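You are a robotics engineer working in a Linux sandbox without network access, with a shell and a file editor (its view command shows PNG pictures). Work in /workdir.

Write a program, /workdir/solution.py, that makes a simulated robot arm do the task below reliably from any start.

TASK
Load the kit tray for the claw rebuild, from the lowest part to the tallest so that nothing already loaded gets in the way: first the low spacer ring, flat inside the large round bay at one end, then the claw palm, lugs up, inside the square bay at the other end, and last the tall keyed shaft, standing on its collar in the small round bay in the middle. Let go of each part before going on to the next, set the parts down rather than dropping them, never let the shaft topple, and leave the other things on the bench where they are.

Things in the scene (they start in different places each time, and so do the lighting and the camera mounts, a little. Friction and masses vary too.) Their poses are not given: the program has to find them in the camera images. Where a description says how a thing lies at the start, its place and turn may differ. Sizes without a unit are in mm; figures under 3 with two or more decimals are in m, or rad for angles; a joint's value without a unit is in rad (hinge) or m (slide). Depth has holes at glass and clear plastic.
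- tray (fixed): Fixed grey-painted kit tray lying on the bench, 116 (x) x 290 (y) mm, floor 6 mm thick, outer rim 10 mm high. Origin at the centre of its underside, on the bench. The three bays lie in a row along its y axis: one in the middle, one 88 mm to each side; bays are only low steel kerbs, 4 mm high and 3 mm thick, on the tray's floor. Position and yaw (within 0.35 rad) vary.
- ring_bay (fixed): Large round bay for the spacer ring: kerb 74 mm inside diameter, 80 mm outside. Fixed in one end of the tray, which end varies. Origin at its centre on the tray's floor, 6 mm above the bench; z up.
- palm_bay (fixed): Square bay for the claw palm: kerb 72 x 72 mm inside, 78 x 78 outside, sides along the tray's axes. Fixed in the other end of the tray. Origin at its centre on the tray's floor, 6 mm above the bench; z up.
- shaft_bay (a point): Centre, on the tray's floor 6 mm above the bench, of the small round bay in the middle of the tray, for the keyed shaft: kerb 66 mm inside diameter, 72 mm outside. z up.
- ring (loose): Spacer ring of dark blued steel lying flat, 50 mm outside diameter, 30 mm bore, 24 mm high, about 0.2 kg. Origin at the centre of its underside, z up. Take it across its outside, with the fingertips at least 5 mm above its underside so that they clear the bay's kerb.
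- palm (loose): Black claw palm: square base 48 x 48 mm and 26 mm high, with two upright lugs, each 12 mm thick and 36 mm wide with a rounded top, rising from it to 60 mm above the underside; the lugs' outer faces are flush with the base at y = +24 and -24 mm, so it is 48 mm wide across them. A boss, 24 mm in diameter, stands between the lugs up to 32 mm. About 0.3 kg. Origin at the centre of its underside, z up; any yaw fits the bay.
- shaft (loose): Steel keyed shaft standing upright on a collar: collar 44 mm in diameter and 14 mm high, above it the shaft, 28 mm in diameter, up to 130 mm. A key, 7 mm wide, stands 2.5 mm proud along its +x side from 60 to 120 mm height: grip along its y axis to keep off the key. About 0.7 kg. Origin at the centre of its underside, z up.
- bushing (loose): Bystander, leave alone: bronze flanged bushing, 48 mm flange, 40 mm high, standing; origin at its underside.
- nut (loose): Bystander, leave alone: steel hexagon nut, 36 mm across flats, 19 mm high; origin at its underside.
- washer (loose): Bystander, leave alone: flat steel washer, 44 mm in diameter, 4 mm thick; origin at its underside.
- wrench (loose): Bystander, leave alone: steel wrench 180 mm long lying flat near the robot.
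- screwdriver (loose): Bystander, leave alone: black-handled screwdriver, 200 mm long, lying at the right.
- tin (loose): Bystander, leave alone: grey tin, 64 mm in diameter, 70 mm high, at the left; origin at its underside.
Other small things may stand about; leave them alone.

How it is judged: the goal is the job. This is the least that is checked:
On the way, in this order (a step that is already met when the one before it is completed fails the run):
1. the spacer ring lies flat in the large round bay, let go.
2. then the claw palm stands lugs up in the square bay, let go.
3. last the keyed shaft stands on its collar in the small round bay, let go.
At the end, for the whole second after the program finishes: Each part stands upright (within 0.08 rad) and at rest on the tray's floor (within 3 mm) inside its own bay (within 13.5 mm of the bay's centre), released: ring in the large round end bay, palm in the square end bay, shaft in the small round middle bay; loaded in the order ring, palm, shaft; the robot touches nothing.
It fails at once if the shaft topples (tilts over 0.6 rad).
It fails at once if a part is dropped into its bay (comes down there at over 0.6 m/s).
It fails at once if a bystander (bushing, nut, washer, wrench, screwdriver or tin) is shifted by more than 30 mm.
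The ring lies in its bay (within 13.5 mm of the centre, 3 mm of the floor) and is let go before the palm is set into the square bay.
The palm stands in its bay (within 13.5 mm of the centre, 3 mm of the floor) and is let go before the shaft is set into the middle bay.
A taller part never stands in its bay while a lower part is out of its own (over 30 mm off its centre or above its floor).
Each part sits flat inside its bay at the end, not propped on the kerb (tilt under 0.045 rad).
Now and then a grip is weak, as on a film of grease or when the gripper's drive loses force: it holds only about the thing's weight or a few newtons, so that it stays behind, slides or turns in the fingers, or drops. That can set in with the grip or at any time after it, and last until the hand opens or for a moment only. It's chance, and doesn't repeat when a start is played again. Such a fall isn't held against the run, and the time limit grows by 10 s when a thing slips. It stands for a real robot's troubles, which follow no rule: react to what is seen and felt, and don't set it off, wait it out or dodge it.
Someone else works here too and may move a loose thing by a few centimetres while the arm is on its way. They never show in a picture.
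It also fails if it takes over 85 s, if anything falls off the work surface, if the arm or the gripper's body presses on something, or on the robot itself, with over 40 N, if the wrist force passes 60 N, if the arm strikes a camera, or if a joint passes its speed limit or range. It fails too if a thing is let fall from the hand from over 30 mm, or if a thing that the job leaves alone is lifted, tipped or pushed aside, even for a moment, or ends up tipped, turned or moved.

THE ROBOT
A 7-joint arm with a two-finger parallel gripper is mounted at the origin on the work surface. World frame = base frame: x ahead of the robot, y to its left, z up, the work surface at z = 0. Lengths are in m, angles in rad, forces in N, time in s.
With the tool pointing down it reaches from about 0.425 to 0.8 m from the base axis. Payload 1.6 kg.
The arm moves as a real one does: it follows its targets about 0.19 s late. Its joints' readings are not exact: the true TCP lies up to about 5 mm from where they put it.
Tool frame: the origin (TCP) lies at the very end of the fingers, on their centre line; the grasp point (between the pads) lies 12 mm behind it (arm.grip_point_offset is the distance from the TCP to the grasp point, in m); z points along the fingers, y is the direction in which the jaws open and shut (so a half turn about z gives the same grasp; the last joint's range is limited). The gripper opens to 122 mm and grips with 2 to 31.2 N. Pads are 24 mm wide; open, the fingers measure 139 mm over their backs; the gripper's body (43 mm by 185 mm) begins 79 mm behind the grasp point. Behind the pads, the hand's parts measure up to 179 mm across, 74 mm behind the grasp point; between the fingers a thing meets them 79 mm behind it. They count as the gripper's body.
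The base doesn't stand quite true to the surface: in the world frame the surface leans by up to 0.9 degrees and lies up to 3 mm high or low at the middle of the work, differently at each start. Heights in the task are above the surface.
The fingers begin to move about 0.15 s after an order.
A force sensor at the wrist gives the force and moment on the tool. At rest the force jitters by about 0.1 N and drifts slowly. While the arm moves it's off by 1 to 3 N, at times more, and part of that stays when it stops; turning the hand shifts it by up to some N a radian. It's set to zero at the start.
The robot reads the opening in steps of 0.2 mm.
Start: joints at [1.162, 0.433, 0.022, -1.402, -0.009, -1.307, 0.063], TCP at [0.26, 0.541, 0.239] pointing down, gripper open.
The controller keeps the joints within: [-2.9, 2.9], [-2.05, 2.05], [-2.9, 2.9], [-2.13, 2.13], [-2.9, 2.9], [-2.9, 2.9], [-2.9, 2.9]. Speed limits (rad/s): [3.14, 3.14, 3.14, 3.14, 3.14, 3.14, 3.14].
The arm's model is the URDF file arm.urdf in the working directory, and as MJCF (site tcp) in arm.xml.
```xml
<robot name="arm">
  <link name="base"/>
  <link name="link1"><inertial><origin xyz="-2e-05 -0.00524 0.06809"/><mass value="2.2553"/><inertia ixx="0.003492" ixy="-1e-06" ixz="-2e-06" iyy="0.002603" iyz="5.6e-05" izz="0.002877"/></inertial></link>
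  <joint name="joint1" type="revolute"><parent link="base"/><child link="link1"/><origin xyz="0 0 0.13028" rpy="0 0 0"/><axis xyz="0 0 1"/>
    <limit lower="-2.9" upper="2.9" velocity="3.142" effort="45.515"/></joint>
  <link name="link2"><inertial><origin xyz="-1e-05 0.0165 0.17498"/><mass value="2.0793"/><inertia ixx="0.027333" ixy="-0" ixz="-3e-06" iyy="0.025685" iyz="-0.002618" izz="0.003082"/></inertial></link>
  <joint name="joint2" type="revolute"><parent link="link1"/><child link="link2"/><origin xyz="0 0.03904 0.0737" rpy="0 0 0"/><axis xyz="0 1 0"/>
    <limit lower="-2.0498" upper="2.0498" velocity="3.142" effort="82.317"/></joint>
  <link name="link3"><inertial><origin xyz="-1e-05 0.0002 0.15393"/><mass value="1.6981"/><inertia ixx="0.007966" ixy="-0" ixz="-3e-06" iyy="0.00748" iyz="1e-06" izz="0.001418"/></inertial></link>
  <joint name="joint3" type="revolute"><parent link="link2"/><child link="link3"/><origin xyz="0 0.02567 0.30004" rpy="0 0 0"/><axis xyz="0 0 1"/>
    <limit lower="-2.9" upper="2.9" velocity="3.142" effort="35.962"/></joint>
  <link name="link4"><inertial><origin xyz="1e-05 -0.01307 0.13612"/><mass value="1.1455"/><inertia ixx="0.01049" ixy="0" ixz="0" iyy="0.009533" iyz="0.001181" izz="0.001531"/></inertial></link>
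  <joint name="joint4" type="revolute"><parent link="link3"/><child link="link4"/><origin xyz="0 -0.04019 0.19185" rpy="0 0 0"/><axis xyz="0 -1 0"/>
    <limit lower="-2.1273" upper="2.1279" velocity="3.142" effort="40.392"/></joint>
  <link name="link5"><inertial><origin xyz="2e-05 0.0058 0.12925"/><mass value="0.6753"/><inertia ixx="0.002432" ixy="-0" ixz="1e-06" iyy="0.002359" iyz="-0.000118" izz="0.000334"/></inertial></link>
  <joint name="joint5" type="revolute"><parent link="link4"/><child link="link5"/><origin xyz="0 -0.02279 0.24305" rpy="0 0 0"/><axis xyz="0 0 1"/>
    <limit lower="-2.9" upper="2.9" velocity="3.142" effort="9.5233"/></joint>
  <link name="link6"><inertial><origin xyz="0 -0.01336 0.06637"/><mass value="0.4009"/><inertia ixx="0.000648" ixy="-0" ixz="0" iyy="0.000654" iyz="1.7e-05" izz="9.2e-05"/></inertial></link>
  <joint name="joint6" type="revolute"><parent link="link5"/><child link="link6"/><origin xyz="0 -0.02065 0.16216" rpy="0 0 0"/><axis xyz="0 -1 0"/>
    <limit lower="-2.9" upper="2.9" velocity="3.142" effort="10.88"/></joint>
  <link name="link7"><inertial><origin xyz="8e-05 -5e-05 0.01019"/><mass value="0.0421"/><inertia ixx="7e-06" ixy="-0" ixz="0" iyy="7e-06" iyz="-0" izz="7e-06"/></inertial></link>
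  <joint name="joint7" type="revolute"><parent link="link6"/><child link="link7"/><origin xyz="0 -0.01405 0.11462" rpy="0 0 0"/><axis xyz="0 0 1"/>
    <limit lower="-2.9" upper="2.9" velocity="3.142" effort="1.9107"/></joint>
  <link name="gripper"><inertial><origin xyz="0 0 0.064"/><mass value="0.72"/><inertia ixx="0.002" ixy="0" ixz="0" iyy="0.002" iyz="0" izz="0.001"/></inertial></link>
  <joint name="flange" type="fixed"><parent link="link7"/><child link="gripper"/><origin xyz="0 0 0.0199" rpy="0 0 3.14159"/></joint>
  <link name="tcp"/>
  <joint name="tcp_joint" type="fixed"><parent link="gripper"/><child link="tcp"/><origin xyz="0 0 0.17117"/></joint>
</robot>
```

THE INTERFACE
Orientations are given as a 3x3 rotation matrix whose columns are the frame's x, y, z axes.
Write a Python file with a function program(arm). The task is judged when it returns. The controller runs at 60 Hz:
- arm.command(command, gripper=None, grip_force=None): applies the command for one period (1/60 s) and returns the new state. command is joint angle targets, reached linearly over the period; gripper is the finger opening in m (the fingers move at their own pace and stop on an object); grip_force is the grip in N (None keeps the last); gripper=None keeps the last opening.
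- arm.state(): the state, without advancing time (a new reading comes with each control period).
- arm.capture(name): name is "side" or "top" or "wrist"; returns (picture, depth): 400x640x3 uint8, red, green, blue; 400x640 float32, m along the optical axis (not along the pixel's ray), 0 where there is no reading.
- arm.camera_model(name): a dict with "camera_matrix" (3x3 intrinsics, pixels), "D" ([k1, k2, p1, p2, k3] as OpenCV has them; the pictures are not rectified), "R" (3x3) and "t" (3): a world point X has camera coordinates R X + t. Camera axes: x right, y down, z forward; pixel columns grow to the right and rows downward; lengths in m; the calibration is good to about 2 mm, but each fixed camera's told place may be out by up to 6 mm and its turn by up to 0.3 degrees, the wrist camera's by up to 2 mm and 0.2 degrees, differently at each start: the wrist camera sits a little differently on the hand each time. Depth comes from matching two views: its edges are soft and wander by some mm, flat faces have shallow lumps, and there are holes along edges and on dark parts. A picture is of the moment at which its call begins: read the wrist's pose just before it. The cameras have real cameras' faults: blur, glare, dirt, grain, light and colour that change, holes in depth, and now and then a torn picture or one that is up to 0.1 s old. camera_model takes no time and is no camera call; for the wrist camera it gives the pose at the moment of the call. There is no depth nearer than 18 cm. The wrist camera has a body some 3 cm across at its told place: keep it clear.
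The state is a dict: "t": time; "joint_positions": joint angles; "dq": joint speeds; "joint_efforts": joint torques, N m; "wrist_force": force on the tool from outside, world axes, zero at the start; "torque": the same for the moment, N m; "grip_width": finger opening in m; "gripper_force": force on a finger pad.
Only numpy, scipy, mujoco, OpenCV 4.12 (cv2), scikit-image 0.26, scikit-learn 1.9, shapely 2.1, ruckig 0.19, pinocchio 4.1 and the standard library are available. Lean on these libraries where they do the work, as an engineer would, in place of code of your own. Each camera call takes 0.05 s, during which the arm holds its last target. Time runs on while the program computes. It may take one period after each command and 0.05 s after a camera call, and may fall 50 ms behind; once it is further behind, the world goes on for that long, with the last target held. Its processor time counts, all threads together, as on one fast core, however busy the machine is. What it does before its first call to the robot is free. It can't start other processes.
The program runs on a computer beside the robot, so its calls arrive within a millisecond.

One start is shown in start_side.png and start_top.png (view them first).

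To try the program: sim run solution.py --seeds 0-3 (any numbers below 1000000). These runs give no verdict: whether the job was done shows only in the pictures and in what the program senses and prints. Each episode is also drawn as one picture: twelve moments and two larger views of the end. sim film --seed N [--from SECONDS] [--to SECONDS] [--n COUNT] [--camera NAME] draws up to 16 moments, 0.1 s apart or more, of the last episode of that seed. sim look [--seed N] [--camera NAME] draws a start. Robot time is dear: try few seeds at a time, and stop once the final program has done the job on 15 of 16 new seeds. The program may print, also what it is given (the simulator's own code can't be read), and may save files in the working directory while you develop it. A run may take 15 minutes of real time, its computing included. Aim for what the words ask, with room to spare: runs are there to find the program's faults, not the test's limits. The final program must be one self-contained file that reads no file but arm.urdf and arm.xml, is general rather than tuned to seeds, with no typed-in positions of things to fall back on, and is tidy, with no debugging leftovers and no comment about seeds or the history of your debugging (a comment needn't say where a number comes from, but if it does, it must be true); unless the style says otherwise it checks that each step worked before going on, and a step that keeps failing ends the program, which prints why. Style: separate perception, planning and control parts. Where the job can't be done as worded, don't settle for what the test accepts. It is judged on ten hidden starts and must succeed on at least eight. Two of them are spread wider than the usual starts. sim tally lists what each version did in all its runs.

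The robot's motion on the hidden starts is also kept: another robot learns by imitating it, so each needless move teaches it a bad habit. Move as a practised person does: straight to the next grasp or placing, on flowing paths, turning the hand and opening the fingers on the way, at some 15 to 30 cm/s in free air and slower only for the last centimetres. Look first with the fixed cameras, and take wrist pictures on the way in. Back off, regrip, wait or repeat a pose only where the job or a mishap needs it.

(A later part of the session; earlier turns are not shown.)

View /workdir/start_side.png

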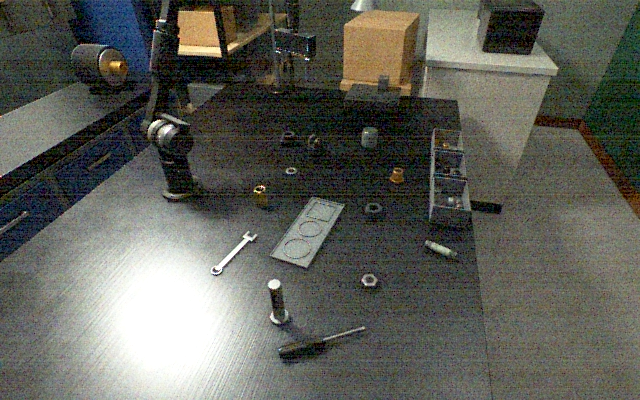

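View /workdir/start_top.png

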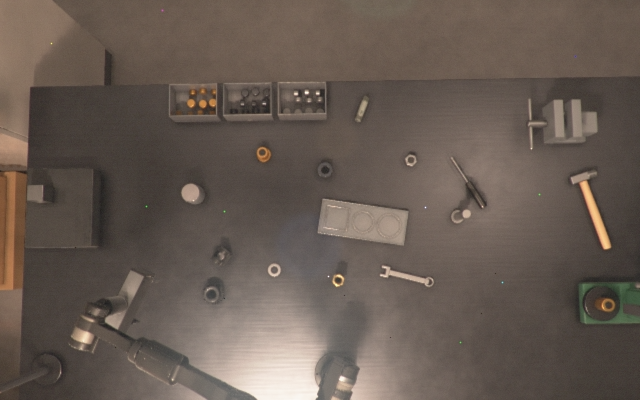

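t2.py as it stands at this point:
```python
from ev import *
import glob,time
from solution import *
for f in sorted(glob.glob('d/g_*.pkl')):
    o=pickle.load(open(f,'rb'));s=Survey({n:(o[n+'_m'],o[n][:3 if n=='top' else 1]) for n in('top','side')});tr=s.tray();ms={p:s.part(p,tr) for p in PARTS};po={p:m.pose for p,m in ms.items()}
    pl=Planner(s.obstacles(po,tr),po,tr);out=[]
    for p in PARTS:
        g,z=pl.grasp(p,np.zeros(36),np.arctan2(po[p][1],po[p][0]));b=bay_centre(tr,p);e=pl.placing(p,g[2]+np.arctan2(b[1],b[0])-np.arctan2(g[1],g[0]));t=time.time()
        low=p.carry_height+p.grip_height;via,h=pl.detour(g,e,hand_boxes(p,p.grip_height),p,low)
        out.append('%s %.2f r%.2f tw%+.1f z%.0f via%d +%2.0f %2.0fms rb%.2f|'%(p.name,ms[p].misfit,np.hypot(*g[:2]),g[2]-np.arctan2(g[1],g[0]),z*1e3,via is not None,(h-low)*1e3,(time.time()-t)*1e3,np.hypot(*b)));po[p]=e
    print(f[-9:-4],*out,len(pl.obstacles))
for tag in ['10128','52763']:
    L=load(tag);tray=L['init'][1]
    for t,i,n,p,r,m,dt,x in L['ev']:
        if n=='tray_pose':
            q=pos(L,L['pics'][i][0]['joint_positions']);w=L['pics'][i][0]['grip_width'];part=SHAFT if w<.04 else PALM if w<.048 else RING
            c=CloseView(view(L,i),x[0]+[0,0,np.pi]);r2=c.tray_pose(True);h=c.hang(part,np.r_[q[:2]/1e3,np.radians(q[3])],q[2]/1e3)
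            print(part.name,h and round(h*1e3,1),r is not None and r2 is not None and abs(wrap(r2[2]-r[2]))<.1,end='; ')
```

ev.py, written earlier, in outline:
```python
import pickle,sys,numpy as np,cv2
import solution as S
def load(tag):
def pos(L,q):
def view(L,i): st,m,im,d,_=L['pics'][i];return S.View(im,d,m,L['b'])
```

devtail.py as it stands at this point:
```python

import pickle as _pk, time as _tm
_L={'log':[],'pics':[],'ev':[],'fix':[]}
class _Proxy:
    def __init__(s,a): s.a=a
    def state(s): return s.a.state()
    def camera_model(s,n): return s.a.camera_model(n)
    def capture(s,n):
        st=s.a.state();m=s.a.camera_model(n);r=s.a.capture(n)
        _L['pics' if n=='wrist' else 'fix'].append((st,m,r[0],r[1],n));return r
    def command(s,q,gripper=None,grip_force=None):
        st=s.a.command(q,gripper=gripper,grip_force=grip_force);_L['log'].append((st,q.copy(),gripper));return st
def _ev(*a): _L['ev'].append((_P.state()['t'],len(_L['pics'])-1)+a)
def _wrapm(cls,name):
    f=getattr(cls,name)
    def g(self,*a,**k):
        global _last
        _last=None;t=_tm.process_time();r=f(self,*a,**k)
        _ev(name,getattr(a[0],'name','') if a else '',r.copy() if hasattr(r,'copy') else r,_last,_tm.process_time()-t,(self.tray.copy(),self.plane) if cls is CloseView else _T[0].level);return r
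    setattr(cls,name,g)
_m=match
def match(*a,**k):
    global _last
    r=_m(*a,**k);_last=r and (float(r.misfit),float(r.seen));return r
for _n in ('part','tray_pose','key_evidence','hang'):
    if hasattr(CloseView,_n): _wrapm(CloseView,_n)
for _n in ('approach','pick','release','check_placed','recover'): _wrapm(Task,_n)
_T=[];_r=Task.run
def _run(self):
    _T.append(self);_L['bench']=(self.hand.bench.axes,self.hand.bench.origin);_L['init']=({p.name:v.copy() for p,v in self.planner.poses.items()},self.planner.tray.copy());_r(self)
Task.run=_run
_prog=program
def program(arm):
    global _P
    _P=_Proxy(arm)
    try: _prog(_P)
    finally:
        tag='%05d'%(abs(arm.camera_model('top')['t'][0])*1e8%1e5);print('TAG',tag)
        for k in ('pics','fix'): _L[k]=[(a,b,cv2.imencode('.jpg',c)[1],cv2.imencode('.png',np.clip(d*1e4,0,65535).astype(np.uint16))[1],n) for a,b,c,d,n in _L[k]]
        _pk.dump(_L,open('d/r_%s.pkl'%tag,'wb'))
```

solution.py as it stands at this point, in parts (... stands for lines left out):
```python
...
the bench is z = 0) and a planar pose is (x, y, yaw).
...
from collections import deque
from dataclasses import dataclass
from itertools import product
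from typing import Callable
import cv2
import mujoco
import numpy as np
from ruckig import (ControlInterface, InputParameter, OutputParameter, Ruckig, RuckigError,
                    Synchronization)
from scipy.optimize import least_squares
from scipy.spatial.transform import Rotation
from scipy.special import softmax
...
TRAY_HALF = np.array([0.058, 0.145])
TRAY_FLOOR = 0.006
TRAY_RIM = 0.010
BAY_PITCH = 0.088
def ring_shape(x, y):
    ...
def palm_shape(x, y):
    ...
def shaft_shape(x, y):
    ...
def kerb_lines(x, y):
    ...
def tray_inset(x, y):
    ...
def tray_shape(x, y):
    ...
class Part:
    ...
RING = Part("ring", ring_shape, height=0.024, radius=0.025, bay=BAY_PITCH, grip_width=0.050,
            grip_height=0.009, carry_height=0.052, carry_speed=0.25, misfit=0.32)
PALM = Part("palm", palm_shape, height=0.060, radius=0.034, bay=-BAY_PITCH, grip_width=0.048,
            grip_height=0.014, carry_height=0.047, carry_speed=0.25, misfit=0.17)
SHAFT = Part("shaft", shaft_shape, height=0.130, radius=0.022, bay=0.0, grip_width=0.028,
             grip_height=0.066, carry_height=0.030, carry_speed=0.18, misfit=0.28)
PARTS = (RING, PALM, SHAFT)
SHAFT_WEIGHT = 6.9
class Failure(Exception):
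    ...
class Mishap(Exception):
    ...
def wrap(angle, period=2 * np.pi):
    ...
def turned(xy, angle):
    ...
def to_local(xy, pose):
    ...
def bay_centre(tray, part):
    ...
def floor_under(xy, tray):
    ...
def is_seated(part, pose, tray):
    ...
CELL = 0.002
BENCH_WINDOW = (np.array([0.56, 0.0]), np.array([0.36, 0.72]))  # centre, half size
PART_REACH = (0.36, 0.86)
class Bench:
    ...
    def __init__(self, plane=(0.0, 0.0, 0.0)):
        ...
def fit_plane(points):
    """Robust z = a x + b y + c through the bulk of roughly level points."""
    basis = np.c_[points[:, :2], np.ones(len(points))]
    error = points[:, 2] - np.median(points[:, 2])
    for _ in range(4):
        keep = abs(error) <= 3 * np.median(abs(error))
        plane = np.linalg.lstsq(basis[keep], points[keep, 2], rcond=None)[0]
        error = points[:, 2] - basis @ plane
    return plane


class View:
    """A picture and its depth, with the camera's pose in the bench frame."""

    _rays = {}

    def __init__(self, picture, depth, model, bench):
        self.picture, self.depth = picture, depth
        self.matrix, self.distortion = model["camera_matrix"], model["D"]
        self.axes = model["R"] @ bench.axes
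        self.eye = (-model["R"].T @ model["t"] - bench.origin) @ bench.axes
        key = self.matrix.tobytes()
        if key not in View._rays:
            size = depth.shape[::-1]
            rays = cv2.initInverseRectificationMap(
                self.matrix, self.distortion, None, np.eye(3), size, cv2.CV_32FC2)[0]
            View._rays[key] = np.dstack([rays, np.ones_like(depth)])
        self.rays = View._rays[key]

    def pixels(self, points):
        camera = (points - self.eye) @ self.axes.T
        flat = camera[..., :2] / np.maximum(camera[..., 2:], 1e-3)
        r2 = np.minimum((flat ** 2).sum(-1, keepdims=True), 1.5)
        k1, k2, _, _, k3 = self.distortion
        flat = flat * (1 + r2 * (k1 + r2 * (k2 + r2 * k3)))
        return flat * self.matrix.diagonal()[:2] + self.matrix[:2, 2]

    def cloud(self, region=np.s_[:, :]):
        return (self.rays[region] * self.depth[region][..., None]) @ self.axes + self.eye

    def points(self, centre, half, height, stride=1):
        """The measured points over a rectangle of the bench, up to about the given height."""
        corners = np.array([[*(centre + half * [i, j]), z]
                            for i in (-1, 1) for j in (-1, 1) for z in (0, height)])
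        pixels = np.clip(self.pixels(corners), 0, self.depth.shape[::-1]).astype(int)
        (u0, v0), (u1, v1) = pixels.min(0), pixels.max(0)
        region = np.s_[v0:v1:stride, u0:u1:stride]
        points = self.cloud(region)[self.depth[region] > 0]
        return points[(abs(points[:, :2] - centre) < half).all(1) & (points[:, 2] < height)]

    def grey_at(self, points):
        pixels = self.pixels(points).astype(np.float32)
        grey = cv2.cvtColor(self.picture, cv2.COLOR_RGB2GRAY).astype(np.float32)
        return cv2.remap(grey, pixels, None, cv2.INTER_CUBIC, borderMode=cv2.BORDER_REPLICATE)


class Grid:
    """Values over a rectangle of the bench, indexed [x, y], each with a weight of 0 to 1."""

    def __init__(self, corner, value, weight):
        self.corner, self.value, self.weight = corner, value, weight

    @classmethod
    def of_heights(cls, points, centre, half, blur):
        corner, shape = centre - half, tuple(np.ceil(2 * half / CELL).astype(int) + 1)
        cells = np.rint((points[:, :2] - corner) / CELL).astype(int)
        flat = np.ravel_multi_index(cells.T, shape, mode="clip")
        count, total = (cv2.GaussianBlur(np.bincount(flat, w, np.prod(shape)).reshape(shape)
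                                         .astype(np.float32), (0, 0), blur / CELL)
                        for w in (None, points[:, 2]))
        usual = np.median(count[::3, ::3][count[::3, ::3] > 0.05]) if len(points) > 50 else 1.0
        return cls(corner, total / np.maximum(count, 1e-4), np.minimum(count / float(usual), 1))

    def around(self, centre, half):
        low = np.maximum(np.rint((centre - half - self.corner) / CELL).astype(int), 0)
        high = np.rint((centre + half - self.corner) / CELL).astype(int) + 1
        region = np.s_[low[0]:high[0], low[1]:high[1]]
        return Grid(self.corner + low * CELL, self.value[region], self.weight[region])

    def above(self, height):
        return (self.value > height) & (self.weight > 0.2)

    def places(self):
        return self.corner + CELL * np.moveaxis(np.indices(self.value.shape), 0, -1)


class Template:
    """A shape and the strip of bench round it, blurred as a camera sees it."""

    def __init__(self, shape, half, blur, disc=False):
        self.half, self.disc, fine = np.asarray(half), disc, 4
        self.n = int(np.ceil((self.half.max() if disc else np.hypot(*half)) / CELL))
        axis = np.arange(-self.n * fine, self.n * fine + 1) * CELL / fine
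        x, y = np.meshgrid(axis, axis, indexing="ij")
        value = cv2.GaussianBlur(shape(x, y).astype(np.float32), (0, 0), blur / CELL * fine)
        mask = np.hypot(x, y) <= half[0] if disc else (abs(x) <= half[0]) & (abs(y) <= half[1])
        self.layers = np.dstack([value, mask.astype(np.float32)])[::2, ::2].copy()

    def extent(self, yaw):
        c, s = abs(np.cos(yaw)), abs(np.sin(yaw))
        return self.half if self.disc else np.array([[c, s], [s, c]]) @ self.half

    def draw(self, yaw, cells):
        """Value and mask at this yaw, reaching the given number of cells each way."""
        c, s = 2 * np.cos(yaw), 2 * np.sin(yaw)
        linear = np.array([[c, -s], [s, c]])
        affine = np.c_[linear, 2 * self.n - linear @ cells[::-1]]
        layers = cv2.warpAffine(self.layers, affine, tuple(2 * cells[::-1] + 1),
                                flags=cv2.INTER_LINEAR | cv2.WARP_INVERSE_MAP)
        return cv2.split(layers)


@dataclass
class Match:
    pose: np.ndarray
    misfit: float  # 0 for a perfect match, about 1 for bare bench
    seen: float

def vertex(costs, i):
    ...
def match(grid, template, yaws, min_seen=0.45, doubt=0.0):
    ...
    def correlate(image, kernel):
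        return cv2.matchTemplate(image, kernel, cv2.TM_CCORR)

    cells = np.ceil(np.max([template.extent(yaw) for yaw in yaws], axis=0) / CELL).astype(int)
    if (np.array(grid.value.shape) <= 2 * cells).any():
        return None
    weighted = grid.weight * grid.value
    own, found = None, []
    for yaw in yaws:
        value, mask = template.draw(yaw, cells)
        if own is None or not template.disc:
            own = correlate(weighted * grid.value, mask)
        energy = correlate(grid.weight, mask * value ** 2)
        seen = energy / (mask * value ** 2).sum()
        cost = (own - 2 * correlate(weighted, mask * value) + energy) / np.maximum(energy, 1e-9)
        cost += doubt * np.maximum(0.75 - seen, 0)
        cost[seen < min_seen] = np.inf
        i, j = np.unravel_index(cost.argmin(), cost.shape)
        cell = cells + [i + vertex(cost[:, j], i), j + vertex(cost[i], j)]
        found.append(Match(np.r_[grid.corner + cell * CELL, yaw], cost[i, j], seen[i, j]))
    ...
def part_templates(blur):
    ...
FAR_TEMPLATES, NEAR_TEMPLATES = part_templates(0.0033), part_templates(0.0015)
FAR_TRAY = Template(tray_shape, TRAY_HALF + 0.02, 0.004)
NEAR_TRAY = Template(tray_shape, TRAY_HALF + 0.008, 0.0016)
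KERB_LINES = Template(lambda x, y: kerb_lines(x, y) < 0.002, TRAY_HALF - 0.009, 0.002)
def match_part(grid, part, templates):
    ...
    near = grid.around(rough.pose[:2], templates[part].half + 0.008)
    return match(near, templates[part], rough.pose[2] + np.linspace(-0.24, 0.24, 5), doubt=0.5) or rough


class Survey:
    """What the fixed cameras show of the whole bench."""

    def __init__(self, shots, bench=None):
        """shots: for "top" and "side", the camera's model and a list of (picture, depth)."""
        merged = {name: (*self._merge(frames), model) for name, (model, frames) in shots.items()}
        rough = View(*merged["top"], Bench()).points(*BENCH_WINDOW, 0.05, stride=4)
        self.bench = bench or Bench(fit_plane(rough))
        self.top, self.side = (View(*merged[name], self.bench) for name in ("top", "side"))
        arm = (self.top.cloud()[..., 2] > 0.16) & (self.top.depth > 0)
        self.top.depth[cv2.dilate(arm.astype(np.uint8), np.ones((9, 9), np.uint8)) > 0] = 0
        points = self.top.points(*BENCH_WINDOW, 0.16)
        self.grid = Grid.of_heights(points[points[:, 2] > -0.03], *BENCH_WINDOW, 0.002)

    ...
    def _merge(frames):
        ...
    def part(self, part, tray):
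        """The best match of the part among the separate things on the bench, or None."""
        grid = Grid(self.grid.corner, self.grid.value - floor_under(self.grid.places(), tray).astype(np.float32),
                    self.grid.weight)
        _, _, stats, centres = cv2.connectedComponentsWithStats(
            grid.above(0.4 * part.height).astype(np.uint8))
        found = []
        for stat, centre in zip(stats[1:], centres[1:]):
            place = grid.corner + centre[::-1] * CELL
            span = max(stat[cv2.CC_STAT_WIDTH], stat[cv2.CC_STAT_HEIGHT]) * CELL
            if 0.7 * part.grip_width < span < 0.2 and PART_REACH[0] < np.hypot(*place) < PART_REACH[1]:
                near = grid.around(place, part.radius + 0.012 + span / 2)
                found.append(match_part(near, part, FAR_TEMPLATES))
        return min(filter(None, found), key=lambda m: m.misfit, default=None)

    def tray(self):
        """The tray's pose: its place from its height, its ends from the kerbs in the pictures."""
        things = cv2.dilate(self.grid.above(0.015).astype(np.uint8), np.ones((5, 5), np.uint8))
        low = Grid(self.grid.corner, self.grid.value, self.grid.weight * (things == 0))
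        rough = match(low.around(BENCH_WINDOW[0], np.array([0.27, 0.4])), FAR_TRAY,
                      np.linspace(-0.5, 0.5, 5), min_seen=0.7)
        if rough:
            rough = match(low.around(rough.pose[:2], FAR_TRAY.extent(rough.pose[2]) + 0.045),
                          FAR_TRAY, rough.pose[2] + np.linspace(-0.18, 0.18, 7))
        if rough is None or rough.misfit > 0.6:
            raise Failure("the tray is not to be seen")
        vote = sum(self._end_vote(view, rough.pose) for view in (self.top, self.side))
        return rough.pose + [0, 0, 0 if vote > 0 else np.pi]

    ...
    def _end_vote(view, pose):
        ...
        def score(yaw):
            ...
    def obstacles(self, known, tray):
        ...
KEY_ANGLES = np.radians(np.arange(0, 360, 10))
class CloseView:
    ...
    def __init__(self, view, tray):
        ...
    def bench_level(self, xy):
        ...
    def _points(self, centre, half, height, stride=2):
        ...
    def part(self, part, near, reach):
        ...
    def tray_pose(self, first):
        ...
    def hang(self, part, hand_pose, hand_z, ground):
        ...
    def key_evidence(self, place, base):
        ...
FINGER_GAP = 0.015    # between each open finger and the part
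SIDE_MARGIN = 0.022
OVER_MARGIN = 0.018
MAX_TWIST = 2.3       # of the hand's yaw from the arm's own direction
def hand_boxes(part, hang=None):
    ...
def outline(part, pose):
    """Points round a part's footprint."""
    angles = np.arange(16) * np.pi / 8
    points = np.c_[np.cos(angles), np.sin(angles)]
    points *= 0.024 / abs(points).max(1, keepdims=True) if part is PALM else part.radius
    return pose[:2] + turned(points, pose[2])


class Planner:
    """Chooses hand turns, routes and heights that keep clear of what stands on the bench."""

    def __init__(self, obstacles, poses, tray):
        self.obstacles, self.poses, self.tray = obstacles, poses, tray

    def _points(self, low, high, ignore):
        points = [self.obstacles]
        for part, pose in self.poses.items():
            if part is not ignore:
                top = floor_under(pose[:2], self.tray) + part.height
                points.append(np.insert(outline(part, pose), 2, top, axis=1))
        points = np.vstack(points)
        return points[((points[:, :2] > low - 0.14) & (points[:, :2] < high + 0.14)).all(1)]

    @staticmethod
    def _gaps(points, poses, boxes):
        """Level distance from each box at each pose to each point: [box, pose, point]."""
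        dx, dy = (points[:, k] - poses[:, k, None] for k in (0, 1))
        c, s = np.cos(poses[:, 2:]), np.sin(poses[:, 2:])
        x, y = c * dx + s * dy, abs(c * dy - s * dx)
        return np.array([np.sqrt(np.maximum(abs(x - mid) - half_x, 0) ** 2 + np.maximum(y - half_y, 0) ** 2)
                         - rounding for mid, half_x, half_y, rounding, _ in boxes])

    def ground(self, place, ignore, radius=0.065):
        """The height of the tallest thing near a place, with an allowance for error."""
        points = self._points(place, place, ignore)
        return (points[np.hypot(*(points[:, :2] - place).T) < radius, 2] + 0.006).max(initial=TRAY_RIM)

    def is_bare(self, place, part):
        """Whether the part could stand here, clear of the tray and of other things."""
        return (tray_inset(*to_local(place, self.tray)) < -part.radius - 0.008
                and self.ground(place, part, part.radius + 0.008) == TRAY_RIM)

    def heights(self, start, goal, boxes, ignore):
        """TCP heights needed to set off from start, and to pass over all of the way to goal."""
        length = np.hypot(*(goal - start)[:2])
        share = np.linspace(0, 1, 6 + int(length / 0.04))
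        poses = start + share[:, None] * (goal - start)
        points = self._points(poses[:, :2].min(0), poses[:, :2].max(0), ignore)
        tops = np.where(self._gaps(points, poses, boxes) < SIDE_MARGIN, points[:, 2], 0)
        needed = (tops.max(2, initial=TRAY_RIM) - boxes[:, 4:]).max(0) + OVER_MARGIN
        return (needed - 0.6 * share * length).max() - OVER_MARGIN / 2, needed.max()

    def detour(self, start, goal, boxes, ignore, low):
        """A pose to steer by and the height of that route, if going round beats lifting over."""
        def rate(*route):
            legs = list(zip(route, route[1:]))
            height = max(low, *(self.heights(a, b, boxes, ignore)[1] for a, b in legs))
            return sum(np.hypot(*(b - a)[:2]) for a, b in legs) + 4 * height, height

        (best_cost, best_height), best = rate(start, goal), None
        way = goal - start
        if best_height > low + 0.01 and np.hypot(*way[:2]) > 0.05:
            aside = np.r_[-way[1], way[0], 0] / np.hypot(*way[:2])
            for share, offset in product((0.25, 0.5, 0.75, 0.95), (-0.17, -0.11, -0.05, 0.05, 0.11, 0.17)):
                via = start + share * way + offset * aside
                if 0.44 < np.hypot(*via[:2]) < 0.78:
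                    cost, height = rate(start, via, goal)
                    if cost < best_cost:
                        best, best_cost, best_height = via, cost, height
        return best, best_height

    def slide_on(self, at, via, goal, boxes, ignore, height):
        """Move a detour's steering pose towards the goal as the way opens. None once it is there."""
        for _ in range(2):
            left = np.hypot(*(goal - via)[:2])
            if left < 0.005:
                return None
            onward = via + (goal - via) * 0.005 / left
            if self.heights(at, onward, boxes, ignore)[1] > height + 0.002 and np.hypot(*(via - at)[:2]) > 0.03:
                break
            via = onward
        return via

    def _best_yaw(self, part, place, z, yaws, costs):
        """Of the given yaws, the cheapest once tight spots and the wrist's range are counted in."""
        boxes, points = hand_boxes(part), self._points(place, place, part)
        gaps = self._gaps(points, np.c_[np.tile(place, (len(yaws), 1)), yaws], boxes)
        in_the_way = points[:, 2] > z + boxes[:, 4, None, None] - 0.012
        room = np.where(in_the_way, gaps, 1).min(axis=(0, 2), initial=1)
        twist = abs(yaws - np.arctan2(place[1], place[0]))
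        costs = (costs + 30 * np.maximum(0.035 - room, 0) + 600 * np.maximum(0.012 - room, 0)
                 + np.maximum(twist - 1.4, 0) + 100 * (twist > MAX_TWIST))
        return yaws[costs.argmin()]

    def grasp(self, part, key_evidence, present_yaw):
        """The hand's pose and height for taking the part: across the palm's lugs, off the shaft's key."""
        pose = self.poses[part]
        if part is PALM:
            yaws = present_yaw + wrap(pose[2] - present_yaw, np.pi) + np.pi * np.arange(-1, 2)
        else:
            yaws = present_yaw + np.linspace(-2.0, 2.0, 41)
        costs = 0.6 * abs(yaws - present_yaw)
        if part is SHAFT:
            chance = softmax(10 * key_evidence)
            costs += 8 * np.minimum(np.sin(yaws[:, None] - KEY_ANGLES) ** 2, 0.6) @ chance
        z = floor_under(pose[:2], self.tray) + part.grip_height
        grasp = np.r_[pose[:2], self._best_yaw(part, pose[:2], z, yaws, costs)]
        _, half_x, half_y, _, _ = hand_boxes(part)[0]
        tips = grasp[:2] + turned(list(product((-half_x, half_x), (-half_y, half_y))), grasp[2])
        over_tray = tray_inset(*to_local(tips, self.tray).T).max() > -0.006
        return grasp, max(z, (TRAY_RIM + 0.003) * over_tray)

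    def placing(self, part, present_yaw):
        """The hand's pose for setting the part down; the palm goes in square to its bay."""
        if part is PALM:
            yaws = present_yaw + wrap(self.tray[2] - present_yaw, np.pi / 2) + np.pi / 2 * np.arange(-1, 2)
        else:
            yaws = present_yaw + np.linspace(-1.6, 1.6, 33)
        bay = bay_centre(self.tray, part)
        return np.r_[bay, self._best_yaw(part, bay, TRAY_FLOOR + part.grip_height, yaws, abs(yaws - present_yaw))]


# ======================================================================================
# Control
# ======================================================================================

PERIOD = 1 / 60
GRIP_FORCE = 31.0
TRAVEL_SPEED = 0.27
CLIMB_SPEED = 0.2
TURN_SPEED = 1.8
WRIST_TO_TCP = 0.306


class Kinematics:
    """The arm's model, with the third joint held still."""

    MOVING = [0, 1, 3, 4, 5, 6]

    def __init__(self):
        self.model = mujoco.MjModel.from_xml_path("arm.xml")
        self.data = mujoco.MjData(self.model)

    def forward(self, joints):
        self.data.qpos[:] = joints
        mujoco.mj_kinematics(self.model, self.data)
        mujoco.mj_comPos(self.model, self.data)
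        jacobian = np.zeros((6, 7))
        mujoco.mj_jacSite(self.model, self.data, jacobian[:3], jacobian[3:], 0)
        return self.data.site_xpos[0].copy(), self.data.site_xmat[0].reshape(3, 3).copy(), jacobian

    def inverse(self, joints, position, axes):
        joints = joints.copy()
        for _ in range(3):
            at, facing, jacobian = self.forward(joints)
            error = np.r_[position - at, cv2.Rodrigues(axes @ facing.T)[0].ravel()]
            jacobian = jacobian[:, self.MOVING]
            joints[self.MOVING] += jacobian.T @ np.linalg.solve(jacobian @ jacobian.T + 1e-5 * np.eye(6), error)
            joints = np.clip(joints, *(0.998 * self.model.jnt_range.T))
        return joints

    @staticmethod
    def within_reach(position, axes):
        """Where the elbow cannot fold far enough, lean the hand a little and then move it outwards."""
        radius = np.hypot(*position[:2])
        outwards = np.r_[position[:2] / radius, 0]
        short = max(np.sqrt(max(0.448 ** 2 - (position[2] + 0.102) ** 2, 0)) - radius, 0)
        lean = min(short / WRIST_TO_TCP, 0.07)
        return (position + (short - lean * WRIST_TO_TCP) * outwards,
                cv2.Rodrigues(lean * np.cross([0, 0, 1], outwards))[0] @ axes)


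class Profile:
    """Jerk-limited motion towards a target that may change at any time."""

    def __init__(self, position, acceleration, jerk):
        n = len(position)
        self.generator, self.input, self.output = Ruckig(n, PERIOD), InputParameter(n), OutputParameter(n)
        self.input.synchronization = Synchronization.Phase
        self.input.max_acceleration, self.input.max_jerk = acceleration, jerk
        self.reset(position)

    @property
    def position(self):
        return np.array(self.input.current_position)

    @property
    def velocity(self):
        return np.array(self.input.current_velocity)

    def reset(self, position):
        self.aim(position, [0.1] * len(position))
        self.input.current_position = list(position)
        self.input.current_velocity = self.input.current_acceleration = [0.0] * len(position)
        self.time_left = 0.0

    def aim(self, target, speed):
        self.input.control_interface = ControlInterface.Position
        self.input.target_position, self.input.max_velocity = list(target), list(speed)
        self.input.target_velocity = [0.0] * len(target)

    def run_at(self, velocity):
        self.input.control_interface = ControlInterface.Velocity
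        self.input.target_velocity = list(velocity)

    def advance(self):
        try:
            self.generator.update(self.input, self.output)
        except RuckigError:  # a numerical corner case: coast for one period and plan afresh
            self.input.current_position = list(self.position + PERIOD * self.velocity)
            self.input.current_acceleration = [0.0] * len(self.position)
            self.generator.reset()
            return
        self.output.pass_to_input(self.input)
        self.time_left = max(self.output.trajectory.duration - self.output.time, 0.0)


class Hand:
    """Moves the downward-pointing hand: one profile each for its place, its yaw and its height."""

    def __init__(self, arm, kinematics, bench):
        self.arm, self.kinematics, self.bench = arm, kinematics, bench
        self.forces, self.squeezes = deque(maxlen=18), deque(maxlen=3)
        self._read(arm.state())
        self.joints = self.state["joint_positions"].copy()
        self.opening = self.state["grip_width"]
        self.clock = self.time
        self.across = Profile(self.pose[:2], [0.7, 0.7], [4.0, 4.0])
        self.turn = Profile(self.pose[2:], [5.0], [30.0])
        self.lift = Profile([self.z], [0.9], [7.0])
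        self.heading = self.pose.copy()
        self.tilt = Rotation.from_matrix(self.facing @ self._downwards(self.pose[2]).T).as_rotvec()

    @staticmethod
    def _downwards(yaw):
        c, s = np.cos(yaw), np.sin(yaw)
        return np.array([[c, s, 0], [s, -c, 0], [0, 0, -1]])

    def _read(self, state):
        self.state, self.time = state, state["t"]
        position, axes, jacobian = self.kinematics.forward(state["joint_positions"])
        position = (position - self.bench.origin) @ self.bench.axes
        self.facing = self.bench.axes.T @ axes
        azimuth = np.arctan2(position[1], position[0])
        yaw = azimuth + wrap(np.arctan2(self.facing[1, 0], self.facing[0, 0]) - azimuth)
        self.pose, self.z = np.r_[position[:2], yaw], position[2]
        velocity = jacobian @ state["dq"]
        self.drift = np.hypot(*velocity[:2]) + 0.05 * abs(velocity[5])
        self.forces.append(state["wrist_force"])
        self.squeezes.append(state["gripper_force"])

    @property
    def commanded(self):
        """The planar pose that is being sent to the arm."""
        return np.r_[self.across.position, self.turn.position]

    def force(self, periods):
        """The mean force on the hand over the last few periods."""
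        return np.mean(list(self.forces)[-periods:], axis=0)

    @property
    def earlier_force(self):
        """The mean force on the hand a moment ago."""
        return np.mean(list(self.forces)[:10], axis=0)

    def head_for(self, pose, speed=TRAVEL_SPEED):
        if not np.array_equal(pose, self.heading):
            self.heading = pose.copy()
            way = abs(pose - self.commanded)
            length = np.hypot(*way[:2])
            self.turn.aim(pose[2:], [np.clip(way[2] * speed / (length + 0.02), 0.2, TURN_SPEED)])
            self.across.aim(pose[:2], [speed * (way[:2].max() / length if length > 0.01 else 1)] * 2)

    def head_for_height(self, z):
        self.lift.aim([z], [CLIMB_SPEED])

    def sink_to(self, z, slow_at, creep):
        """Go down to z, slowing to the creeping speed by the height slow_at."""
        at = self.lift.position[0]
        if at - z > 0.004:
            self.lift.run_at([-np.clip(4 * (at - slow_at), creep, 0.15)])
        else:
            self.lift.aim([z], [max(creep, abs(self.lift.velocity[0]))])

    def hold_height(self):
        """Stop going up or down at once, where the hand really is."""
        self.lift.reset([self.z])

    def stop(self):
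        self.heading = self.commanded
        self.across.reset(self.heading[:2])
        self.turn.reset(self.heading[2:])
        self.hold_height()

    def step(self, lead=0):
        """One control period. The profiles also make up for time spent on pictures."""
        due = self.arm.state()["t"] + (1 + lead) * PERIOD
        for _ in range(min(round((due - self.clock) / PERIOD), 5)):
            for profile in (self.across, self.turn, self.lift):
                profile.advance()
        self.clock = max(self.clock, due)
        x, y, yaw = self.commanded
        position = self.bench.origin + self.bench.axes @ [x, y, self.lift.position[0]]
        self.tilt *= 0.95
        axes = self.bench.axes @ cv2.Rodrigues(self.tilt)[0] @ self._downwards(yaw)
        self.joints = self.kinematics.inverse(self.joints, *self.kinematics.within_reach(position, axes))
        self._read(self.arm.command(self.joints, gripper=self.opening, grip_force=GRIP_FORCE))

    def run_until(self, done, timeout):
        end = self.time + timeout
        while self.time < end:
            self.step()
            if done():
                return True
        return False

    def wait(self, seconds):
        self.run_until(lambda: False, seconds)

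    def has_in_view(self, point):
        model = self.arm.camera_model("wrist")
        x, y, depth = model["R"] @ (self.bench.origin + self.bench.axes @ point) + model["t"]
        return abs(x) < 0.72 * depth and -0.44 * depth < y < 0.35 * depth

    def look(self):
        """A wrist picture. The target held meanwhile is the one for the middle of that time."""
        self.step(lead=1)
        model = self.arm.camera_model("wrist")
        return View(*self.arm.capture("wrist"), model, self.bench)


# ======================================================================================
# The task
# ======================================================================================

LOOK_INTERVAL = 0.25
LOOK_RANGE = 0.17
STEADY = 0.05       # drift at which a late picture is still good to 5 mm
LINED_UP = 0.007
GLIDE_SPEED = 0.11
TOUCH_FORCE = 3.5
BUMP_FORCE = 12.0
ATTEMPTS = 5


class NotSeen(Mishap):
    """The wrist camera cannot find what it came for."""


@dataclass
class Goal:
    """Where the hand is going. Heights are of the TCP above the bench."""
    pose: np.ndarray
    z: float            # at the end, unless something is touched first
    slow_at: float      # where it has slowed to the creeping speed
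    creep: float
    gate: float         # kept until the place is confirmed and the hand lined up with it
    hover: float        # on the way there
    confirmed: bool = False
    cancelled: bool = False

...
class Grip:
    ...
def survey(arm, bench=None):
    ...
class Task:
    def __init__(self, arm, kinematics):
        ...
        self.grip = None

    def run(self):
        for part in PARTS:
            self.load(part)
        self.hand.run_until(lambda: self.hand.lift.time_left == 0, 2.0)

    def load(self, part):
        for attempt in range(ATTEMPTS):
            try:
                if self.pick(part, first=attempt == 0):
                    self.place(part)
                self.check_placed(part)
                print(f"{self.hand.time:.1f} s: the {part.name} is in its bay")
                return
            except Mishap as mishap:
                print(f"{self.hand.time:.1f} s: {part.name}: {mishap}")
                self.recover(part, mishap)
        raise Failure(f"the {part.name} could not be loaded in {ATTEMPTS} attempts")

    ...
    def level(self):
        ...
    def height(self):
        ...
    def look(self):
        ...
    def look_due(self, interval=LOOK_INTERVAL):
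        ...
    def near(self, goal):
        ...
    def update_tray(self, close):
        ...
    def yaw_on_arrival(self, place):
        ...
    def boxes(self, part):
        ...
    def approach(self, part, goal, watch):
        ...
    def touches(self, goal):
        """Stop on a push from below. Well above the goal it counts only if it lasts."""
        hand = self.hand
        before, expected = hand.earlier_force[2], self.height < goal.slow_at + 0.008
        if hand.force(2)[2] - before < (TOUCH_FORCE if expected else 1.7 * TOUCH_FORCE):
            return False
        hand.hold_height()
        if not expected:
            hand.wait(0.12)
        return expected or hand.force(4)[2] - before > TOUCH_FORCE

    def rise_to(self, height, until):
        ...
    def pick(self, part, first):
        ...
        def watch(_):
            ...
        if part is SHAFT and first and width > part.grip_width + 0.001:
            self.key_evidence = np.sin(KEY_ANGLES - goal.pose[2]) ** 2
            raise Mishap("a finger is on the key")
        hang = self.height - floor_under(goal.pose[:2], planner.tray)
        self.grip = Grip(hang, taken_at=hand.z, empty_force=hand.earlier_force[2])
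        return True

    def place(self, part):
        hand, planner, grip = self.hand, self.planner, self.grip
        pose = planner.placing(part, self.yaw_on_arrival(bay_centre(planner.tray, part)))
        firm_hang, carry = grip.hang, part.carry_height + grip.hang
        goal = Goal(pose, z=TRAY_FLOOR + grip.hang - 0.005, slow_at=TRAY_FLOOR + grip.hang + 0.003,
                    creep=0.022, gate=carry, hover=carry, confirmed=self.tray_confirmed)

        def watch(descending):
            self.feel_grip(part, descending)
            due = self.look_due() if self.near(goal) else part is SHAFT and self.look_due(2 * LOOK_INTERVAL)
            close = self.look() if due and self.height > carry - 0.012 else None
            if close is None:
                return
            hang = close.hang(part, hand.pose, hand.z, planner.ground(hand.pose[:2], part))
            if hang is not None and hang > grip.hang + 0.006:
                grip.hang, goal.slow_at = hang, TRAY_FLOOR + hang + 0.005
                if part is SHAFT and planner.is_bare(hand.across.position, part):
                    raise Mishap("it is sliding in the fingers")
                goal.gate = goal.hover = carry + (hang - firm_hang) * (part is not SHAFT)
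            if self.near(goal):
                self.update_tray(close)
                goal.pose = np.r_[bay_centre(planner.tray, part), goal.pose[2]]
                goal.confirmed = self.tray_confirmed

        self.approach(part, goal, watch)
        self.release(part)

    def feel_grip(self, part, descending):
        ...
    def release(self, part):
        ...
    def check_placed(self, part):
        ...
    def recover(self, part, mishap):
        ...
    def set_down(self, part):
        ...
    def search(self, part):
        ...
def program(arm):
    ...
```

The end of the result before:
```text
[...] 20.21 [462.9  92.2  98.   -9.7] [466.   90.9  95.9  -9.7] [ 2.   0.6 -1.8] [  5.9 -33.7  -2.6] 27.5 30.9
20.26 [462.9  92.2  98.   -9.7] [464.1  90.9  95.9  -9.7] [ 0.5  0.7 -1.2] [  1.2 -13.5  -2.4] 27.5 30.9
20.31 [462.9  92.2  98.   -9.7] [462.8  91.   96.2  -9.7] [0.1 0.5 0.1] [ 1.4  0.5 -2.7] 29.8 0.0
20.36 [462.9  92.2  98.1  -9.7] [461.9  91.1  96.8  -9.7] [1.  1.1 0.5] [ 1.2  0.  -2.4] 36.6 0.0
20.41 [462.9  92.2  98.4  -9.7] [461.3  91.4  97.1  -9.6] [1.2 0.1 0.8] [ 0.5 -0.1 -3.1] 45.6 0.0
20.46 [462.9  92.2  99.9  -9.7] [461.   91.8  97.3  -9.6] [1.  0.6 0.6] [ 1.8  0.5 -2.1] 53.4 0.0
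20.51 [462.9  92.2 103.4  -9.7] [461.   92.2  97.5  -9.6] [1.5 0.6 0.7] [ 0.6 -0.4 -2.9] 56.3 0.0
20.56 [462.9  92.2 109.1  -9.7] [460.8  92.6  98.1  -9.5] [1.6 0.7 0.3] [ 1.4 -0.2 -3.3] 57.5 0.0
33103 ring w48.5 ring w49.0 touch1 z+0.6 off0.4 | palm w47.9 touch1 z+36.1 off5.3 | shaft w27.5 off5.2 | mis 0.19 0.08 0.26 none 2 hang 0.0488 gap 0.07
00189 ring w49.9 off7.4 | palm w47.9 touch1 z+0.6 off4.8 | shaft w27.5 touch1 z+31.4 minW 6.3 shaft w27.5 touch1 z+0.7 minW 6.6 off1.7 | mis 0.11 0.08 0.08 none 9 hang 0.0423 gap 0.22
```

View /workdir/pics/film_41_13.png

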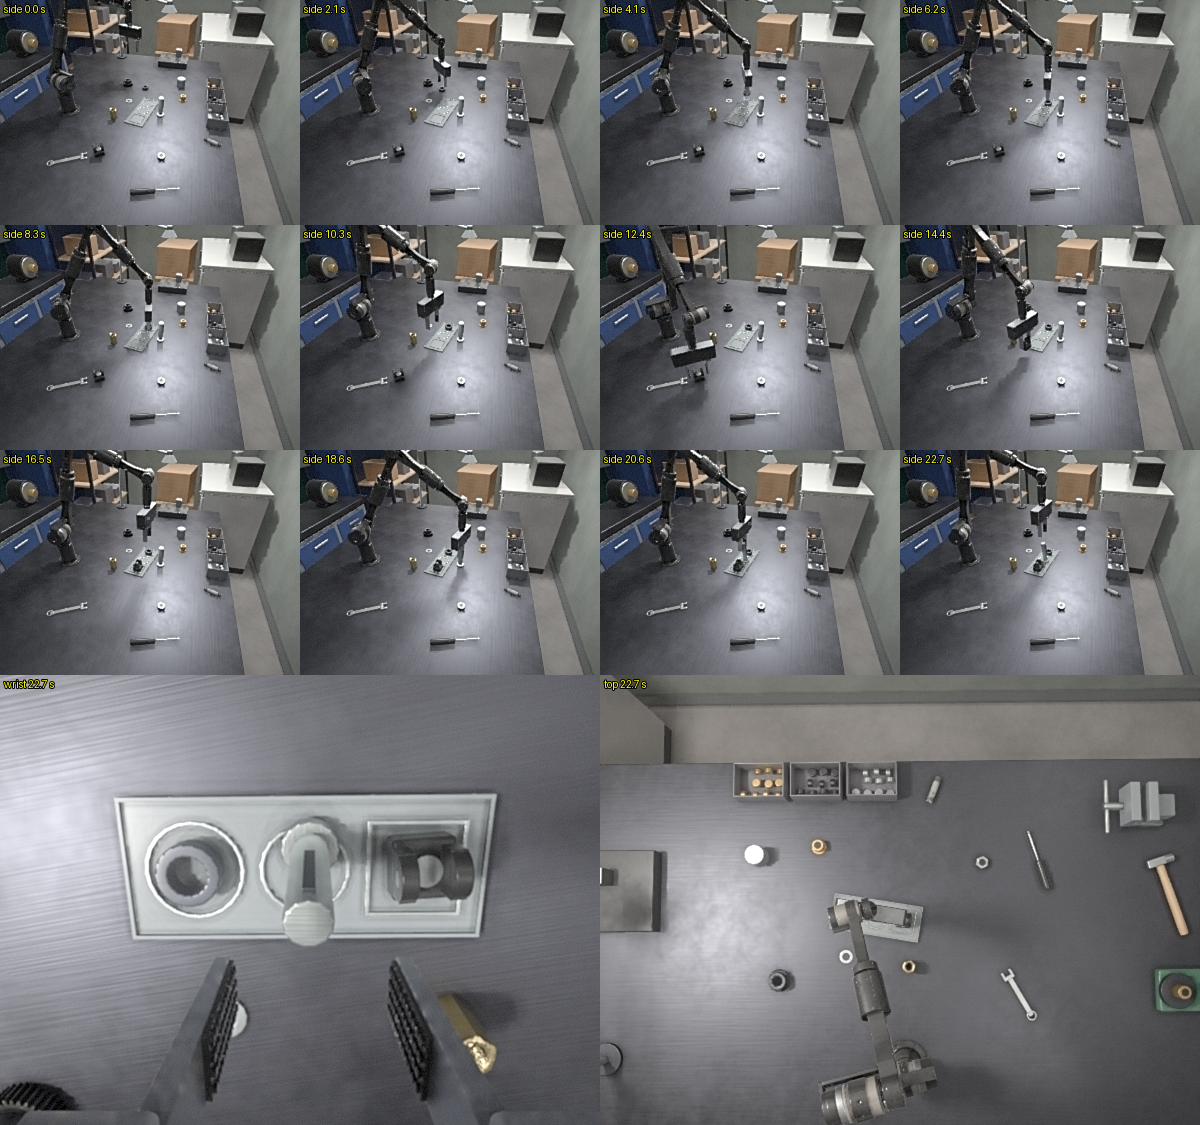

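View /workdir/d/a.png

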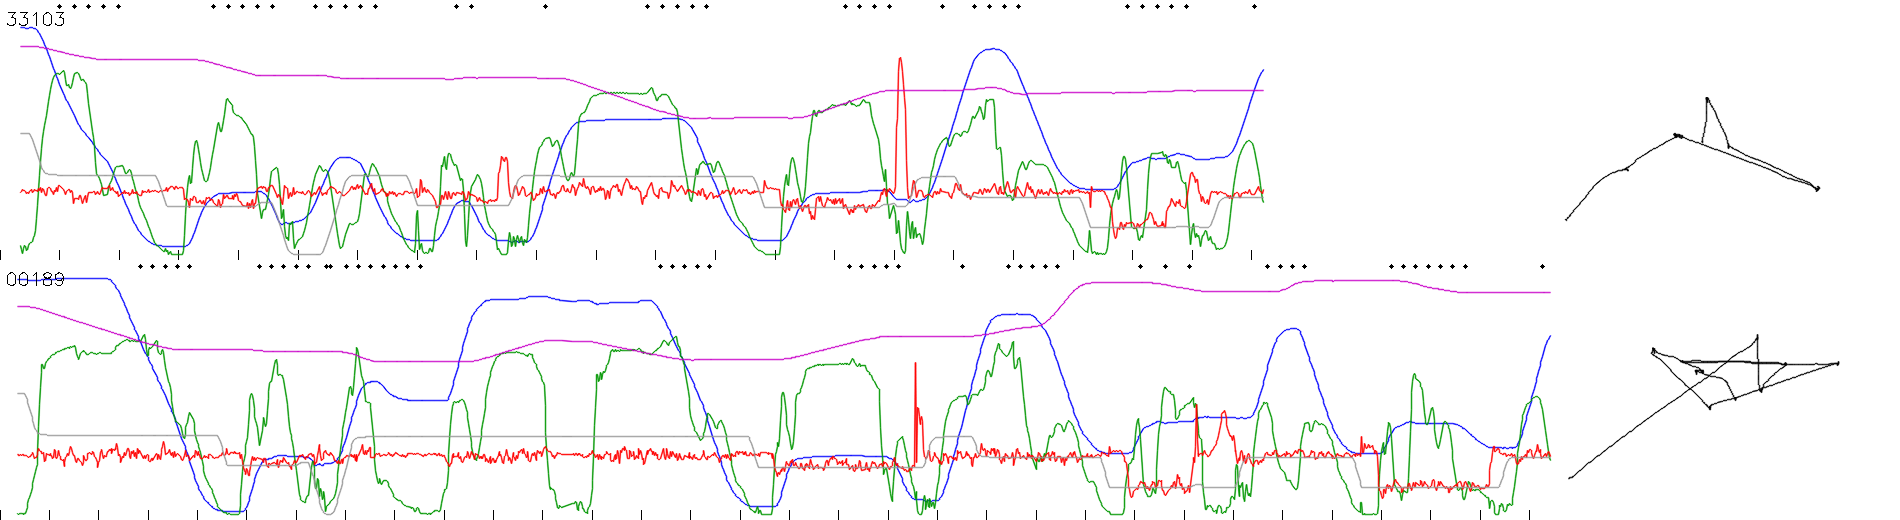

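```bash
cd /workdir; python3 - <<'E'
def rep(a,b):
    global s
    assert s.count(a)==1,(s.count(a),a)
    s=s.replace(a,b)
s=open('p1.py').read()
rep("    seen: float\n","");rep("cost[i, j], seen[i, j]))","cost[i, j]))")
rep("np.array([0.27, 0.4])","np.array([0.35, 0.48])")
rep('''        grid = Grid(self.grid.corner, self.grid.value - floor_under(self.grid.places(), tray).astype(np.float32),
                    self.grid.weight)
''','''        floor = floor_under(self.grid.places(), tray).astype(np.float32)
        grid = Grid(self.grid.corner, self.grid.value - floor, self.grid.weight)
''')
rep("    def __init__(self, shots, bench=None):","    def __init__(self, shots, bench=None):")
open('p1.py','w').write(s)
s=open('p2.py').read()
rep("goal.slow_at + 0.008","goal.slow_at + 0.005")
rep("TRAVEL_SPEED = 0.27","TRAVEL_SPEED = 0.26")
rep("WRIST_TO_TCP = 0.306\n","WRIST_TO_TCP = 0.306\nSHOULDER_HEIGHT = 0.204\nFOLDED_REACH = 0.448  # from shoulder to wrist, with the elbow all but at its limit\n")
rep("        short = max(np.sqrt(max(0.448 ** 2 - (position[2] + 0.102) ** 2, 0)) - radius, 0)\n","        rise = position[2] + WRIST_TO_TCP - SHOULDER_HEIGHT\n        short = max(np.sqrt(max(FOLDED_REACH ** 2 - rise ** 2, 0)) - radius, 0)\n")
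rep('''            joints[self.MOVING] += jacobian.T @ np.linalg.solve(jacobian @ jacobian.T + 1e-5 * np.eye(6), error)
''','''            damped = jacobian @ jacobian.T + 1e-5 * np.eye(6)
            joints[self.MOVING] += jacobian.T @ np.linalg.solve(damped, error)
''')
rep('''        return np.r_[bay, self._best_yaw(part, bay, TRAY_FLOOR + part.grip_height, yaws, abs(yaws - present_yaw))]
''','''        z = TRAY_FLOOR + part.grip_height
        return np.r_[bay, self._best_yaw(part, bay, z, yaws, abs(yaws - present_yaw))]
''')
rep('''            if self.heights(at, onward, boxes, ignore)[1] > height + 0.002 and np.hypot(*(via - at)[:2]) > 0.03:
''','''            blocked = self.heights(at, onward, boxes, ignore)[1] > height + 0.002
            if blocked and np.hypot(*(via - at)[:2]) > 0.03:
''')
rep('''    cancelled: bool = False
''','''    cancelled: bool = False  # there turns out to be nothing to do there
''')
rep("    confirmed: bool = False\n","    confirmed: bool = False  # by the wrist camera\n")
rep('''    def place(self, part):
''','''    def place(self, part):
        """Carry the held part to its bay, lower it until it stands, and let go."""
''')
rep('''    def load(self, part):
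''','''    def load(self, part):
        """Put one part in its bay, starting over from wherever a mishap leaves it."""
''')
rep('''        self.tilt *= 0.95
''','''        self.tilt *= 0.95  # whatever lean the hand started with fades out
''')
open('p2.py','w').write(s)
E
sed -i 's/float(r.seen)/0./' devtail.py; cat p1.py p2.py > solution.py; awk 'length>112' solution.py | wc -l; python3 t2.py 2>&1 | head -20 | awk '{printf "%s %s %s %s;", $1,$3,$13,$NF}'; echo; python3 - <<'E'
from ev import *
m=[]
for tag in ['42500','96344','72693','65806','63783','67518','31963','04525','96884','08297','69794']:
    L=load(tag);F=np.array([l[0]['wrist_force'] for l in L['log']]);Z=np.array([pos(L,l[0]['joint_positions'])[2] for l in L['log']]);T=np.array([l[0]['t'] for l in L['log']])
    for e in L['ev']:
        if e[2]=='approach':
            k=np.searchsorted(T,e[0]);k0=k-1
            if L['log'][k][0]['gripper_force']>1: k0=max(j for j in range(k) if Z[j]>Z[k]+2.5 or j==0)
            p=[(F[j-1:j+1,2].mean()-F[j-17:j-7,2].mean(),Z[j]-Z[k]) for j in range(k0-45,k0)]
            if abs(Z[k0-45]-Z[k])>12: m.append((round(max([a for a,z in p if z<9],default=0),1),round(max(a for a,z in p),1)))
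m=np.array(m);print(len(m),np.sort(m[:,0])[-5:],np.sort(m[:,1])[-5:])
E
sim run solution.py --seeds 100-107 | tee final1.txt | grep -v -e printed -e drawn
```

```text
0
00189 0.11 0.05 1550;04525 0.06 0.05 1458;06306 0.09 0.06 1548;08297 0.08 0.07 1623;49529 0.08 0.09 1520;49716 0.08 0.07 1535;50070 0.06 0.04 1500;50184 0.13 0.04 1491;20711 0.04 0.10 1515;27199 0.18 0.09 1542;31963 0.09 0.05 1492;33103 0.13 0.03 1487;39093 0.08 0.06 1540;63783 0.14 0.07 1543;65806 0.10 0.05 1576;67518 0.11 0.03 1575;69794 0.08 0.07 1480;72693 0.07 0.04 1576;78466 0.05 0.02 1541;96884 0.08 0.03 1472;
77 [1.5 1.8 1.9 1.9 9.3] [3.1 3.6 3.6 4.2 9.3]
seed 100: ran (27.29 s, 0.17 s of it while the program computed)
  peaks (forces smoothed over 0.04 s; joint_speed as a share of its limit): {'wrist_N': 8.45, 'joint_speed': 0.39}
    7.7 s: the ring is in its bay
    14.6 s: the palm is in its bay
    17.6 s: shaft: the grip has gone weak
    25.8 s: the shaft is in its bay
seed 101: ran (24.96 s, 0.06 s of it while the program computed)
  peaks (forces smoothed over 0.04 s; joint_speed as a share of its limit): {'wrist_N': 8.39, 'joint_speed': 0.6}
    7.6 s: the ring is in its bay
    16.3 s: the palm is in its bay
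    23.5 s: the shaft is in its bay
seed 102: ran (20.91 s, 0.19 s of it while the program computed)
  peaks (forces smoothed over 0.04 s; joint_speed as a share of its limit): {'wrist_N': 7.98, 'joint_speed': 0.48}; upsets: ['ring was moved 26 mm at 1.0 s']
    6.4 s: the ring is in its bay
    13.6 s: the palm is in its bay
    19.5 s: the shaft is in its bay
seed 103: ran (26.24 s, 0.17 s of it while the program computed)
  peaks (forces smoothed over 0.04 s; joint_speed as a share of its limit): {'wrist_N': 8.19, 'joint_speed': 0.29}; upsets: ['ring was moved 18 mm at 2.5 s']
    7.8 s: the ring is in its bay
    14.5 s: the palm is in its bay
    24.8 s: the shaft is in its bay
seed 104: ran (22.98 s, 0.18 s of it while the program computed)
  peaks (forces smoothed over 0.04 s; joint_speed as a share of its limit): {'wrist_N': 10.29, 'joint_speed': 0.52}
    7.0 s: the ring is in its bay
    13.0 s: the palm is in its bay
    21.6 s: the shaft is in its bay
seed 105: ran (23.92 s, 0.12 s of it while the program computed)
  peaks (forces smoothed over 0.04 s; joint_speed as a share of its limit): {'wrist_N': 7.04, 'joint_speed': 0.59}; upsets: ['ring was moved 29 mm at 3.7 s']
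    9.3 s: the ring is in its bay
    16.0 s: the palm is in its bay
    22.5 s: the shaft is in its bay
seed 106: ran (23.02 s, 0.27 s of it while the program computed)
  peaks (forces smoothed over 0.04 s; joint_speed as a share of its limit): {'wrist_N': 11.39, 'joint_speed': 0.33}
    9.2 s: the ring is in its bay
    15.4 s: the palm is in its bay
    21.6 s: the shaft is in its bay
seed 107: ran (23.17 s, 0.18 s of it while the program computed)
  peaks (forces smoothed over 0.04 s; joint_speed as a share of its limit): {'wrist_N': 12.01, 'joint_speed': 0.23}
    7.6 s: the ring is in its bay
    15.2 s: the palm is in its bay
    21.7 s: the shaft is in its bay
8 run
```

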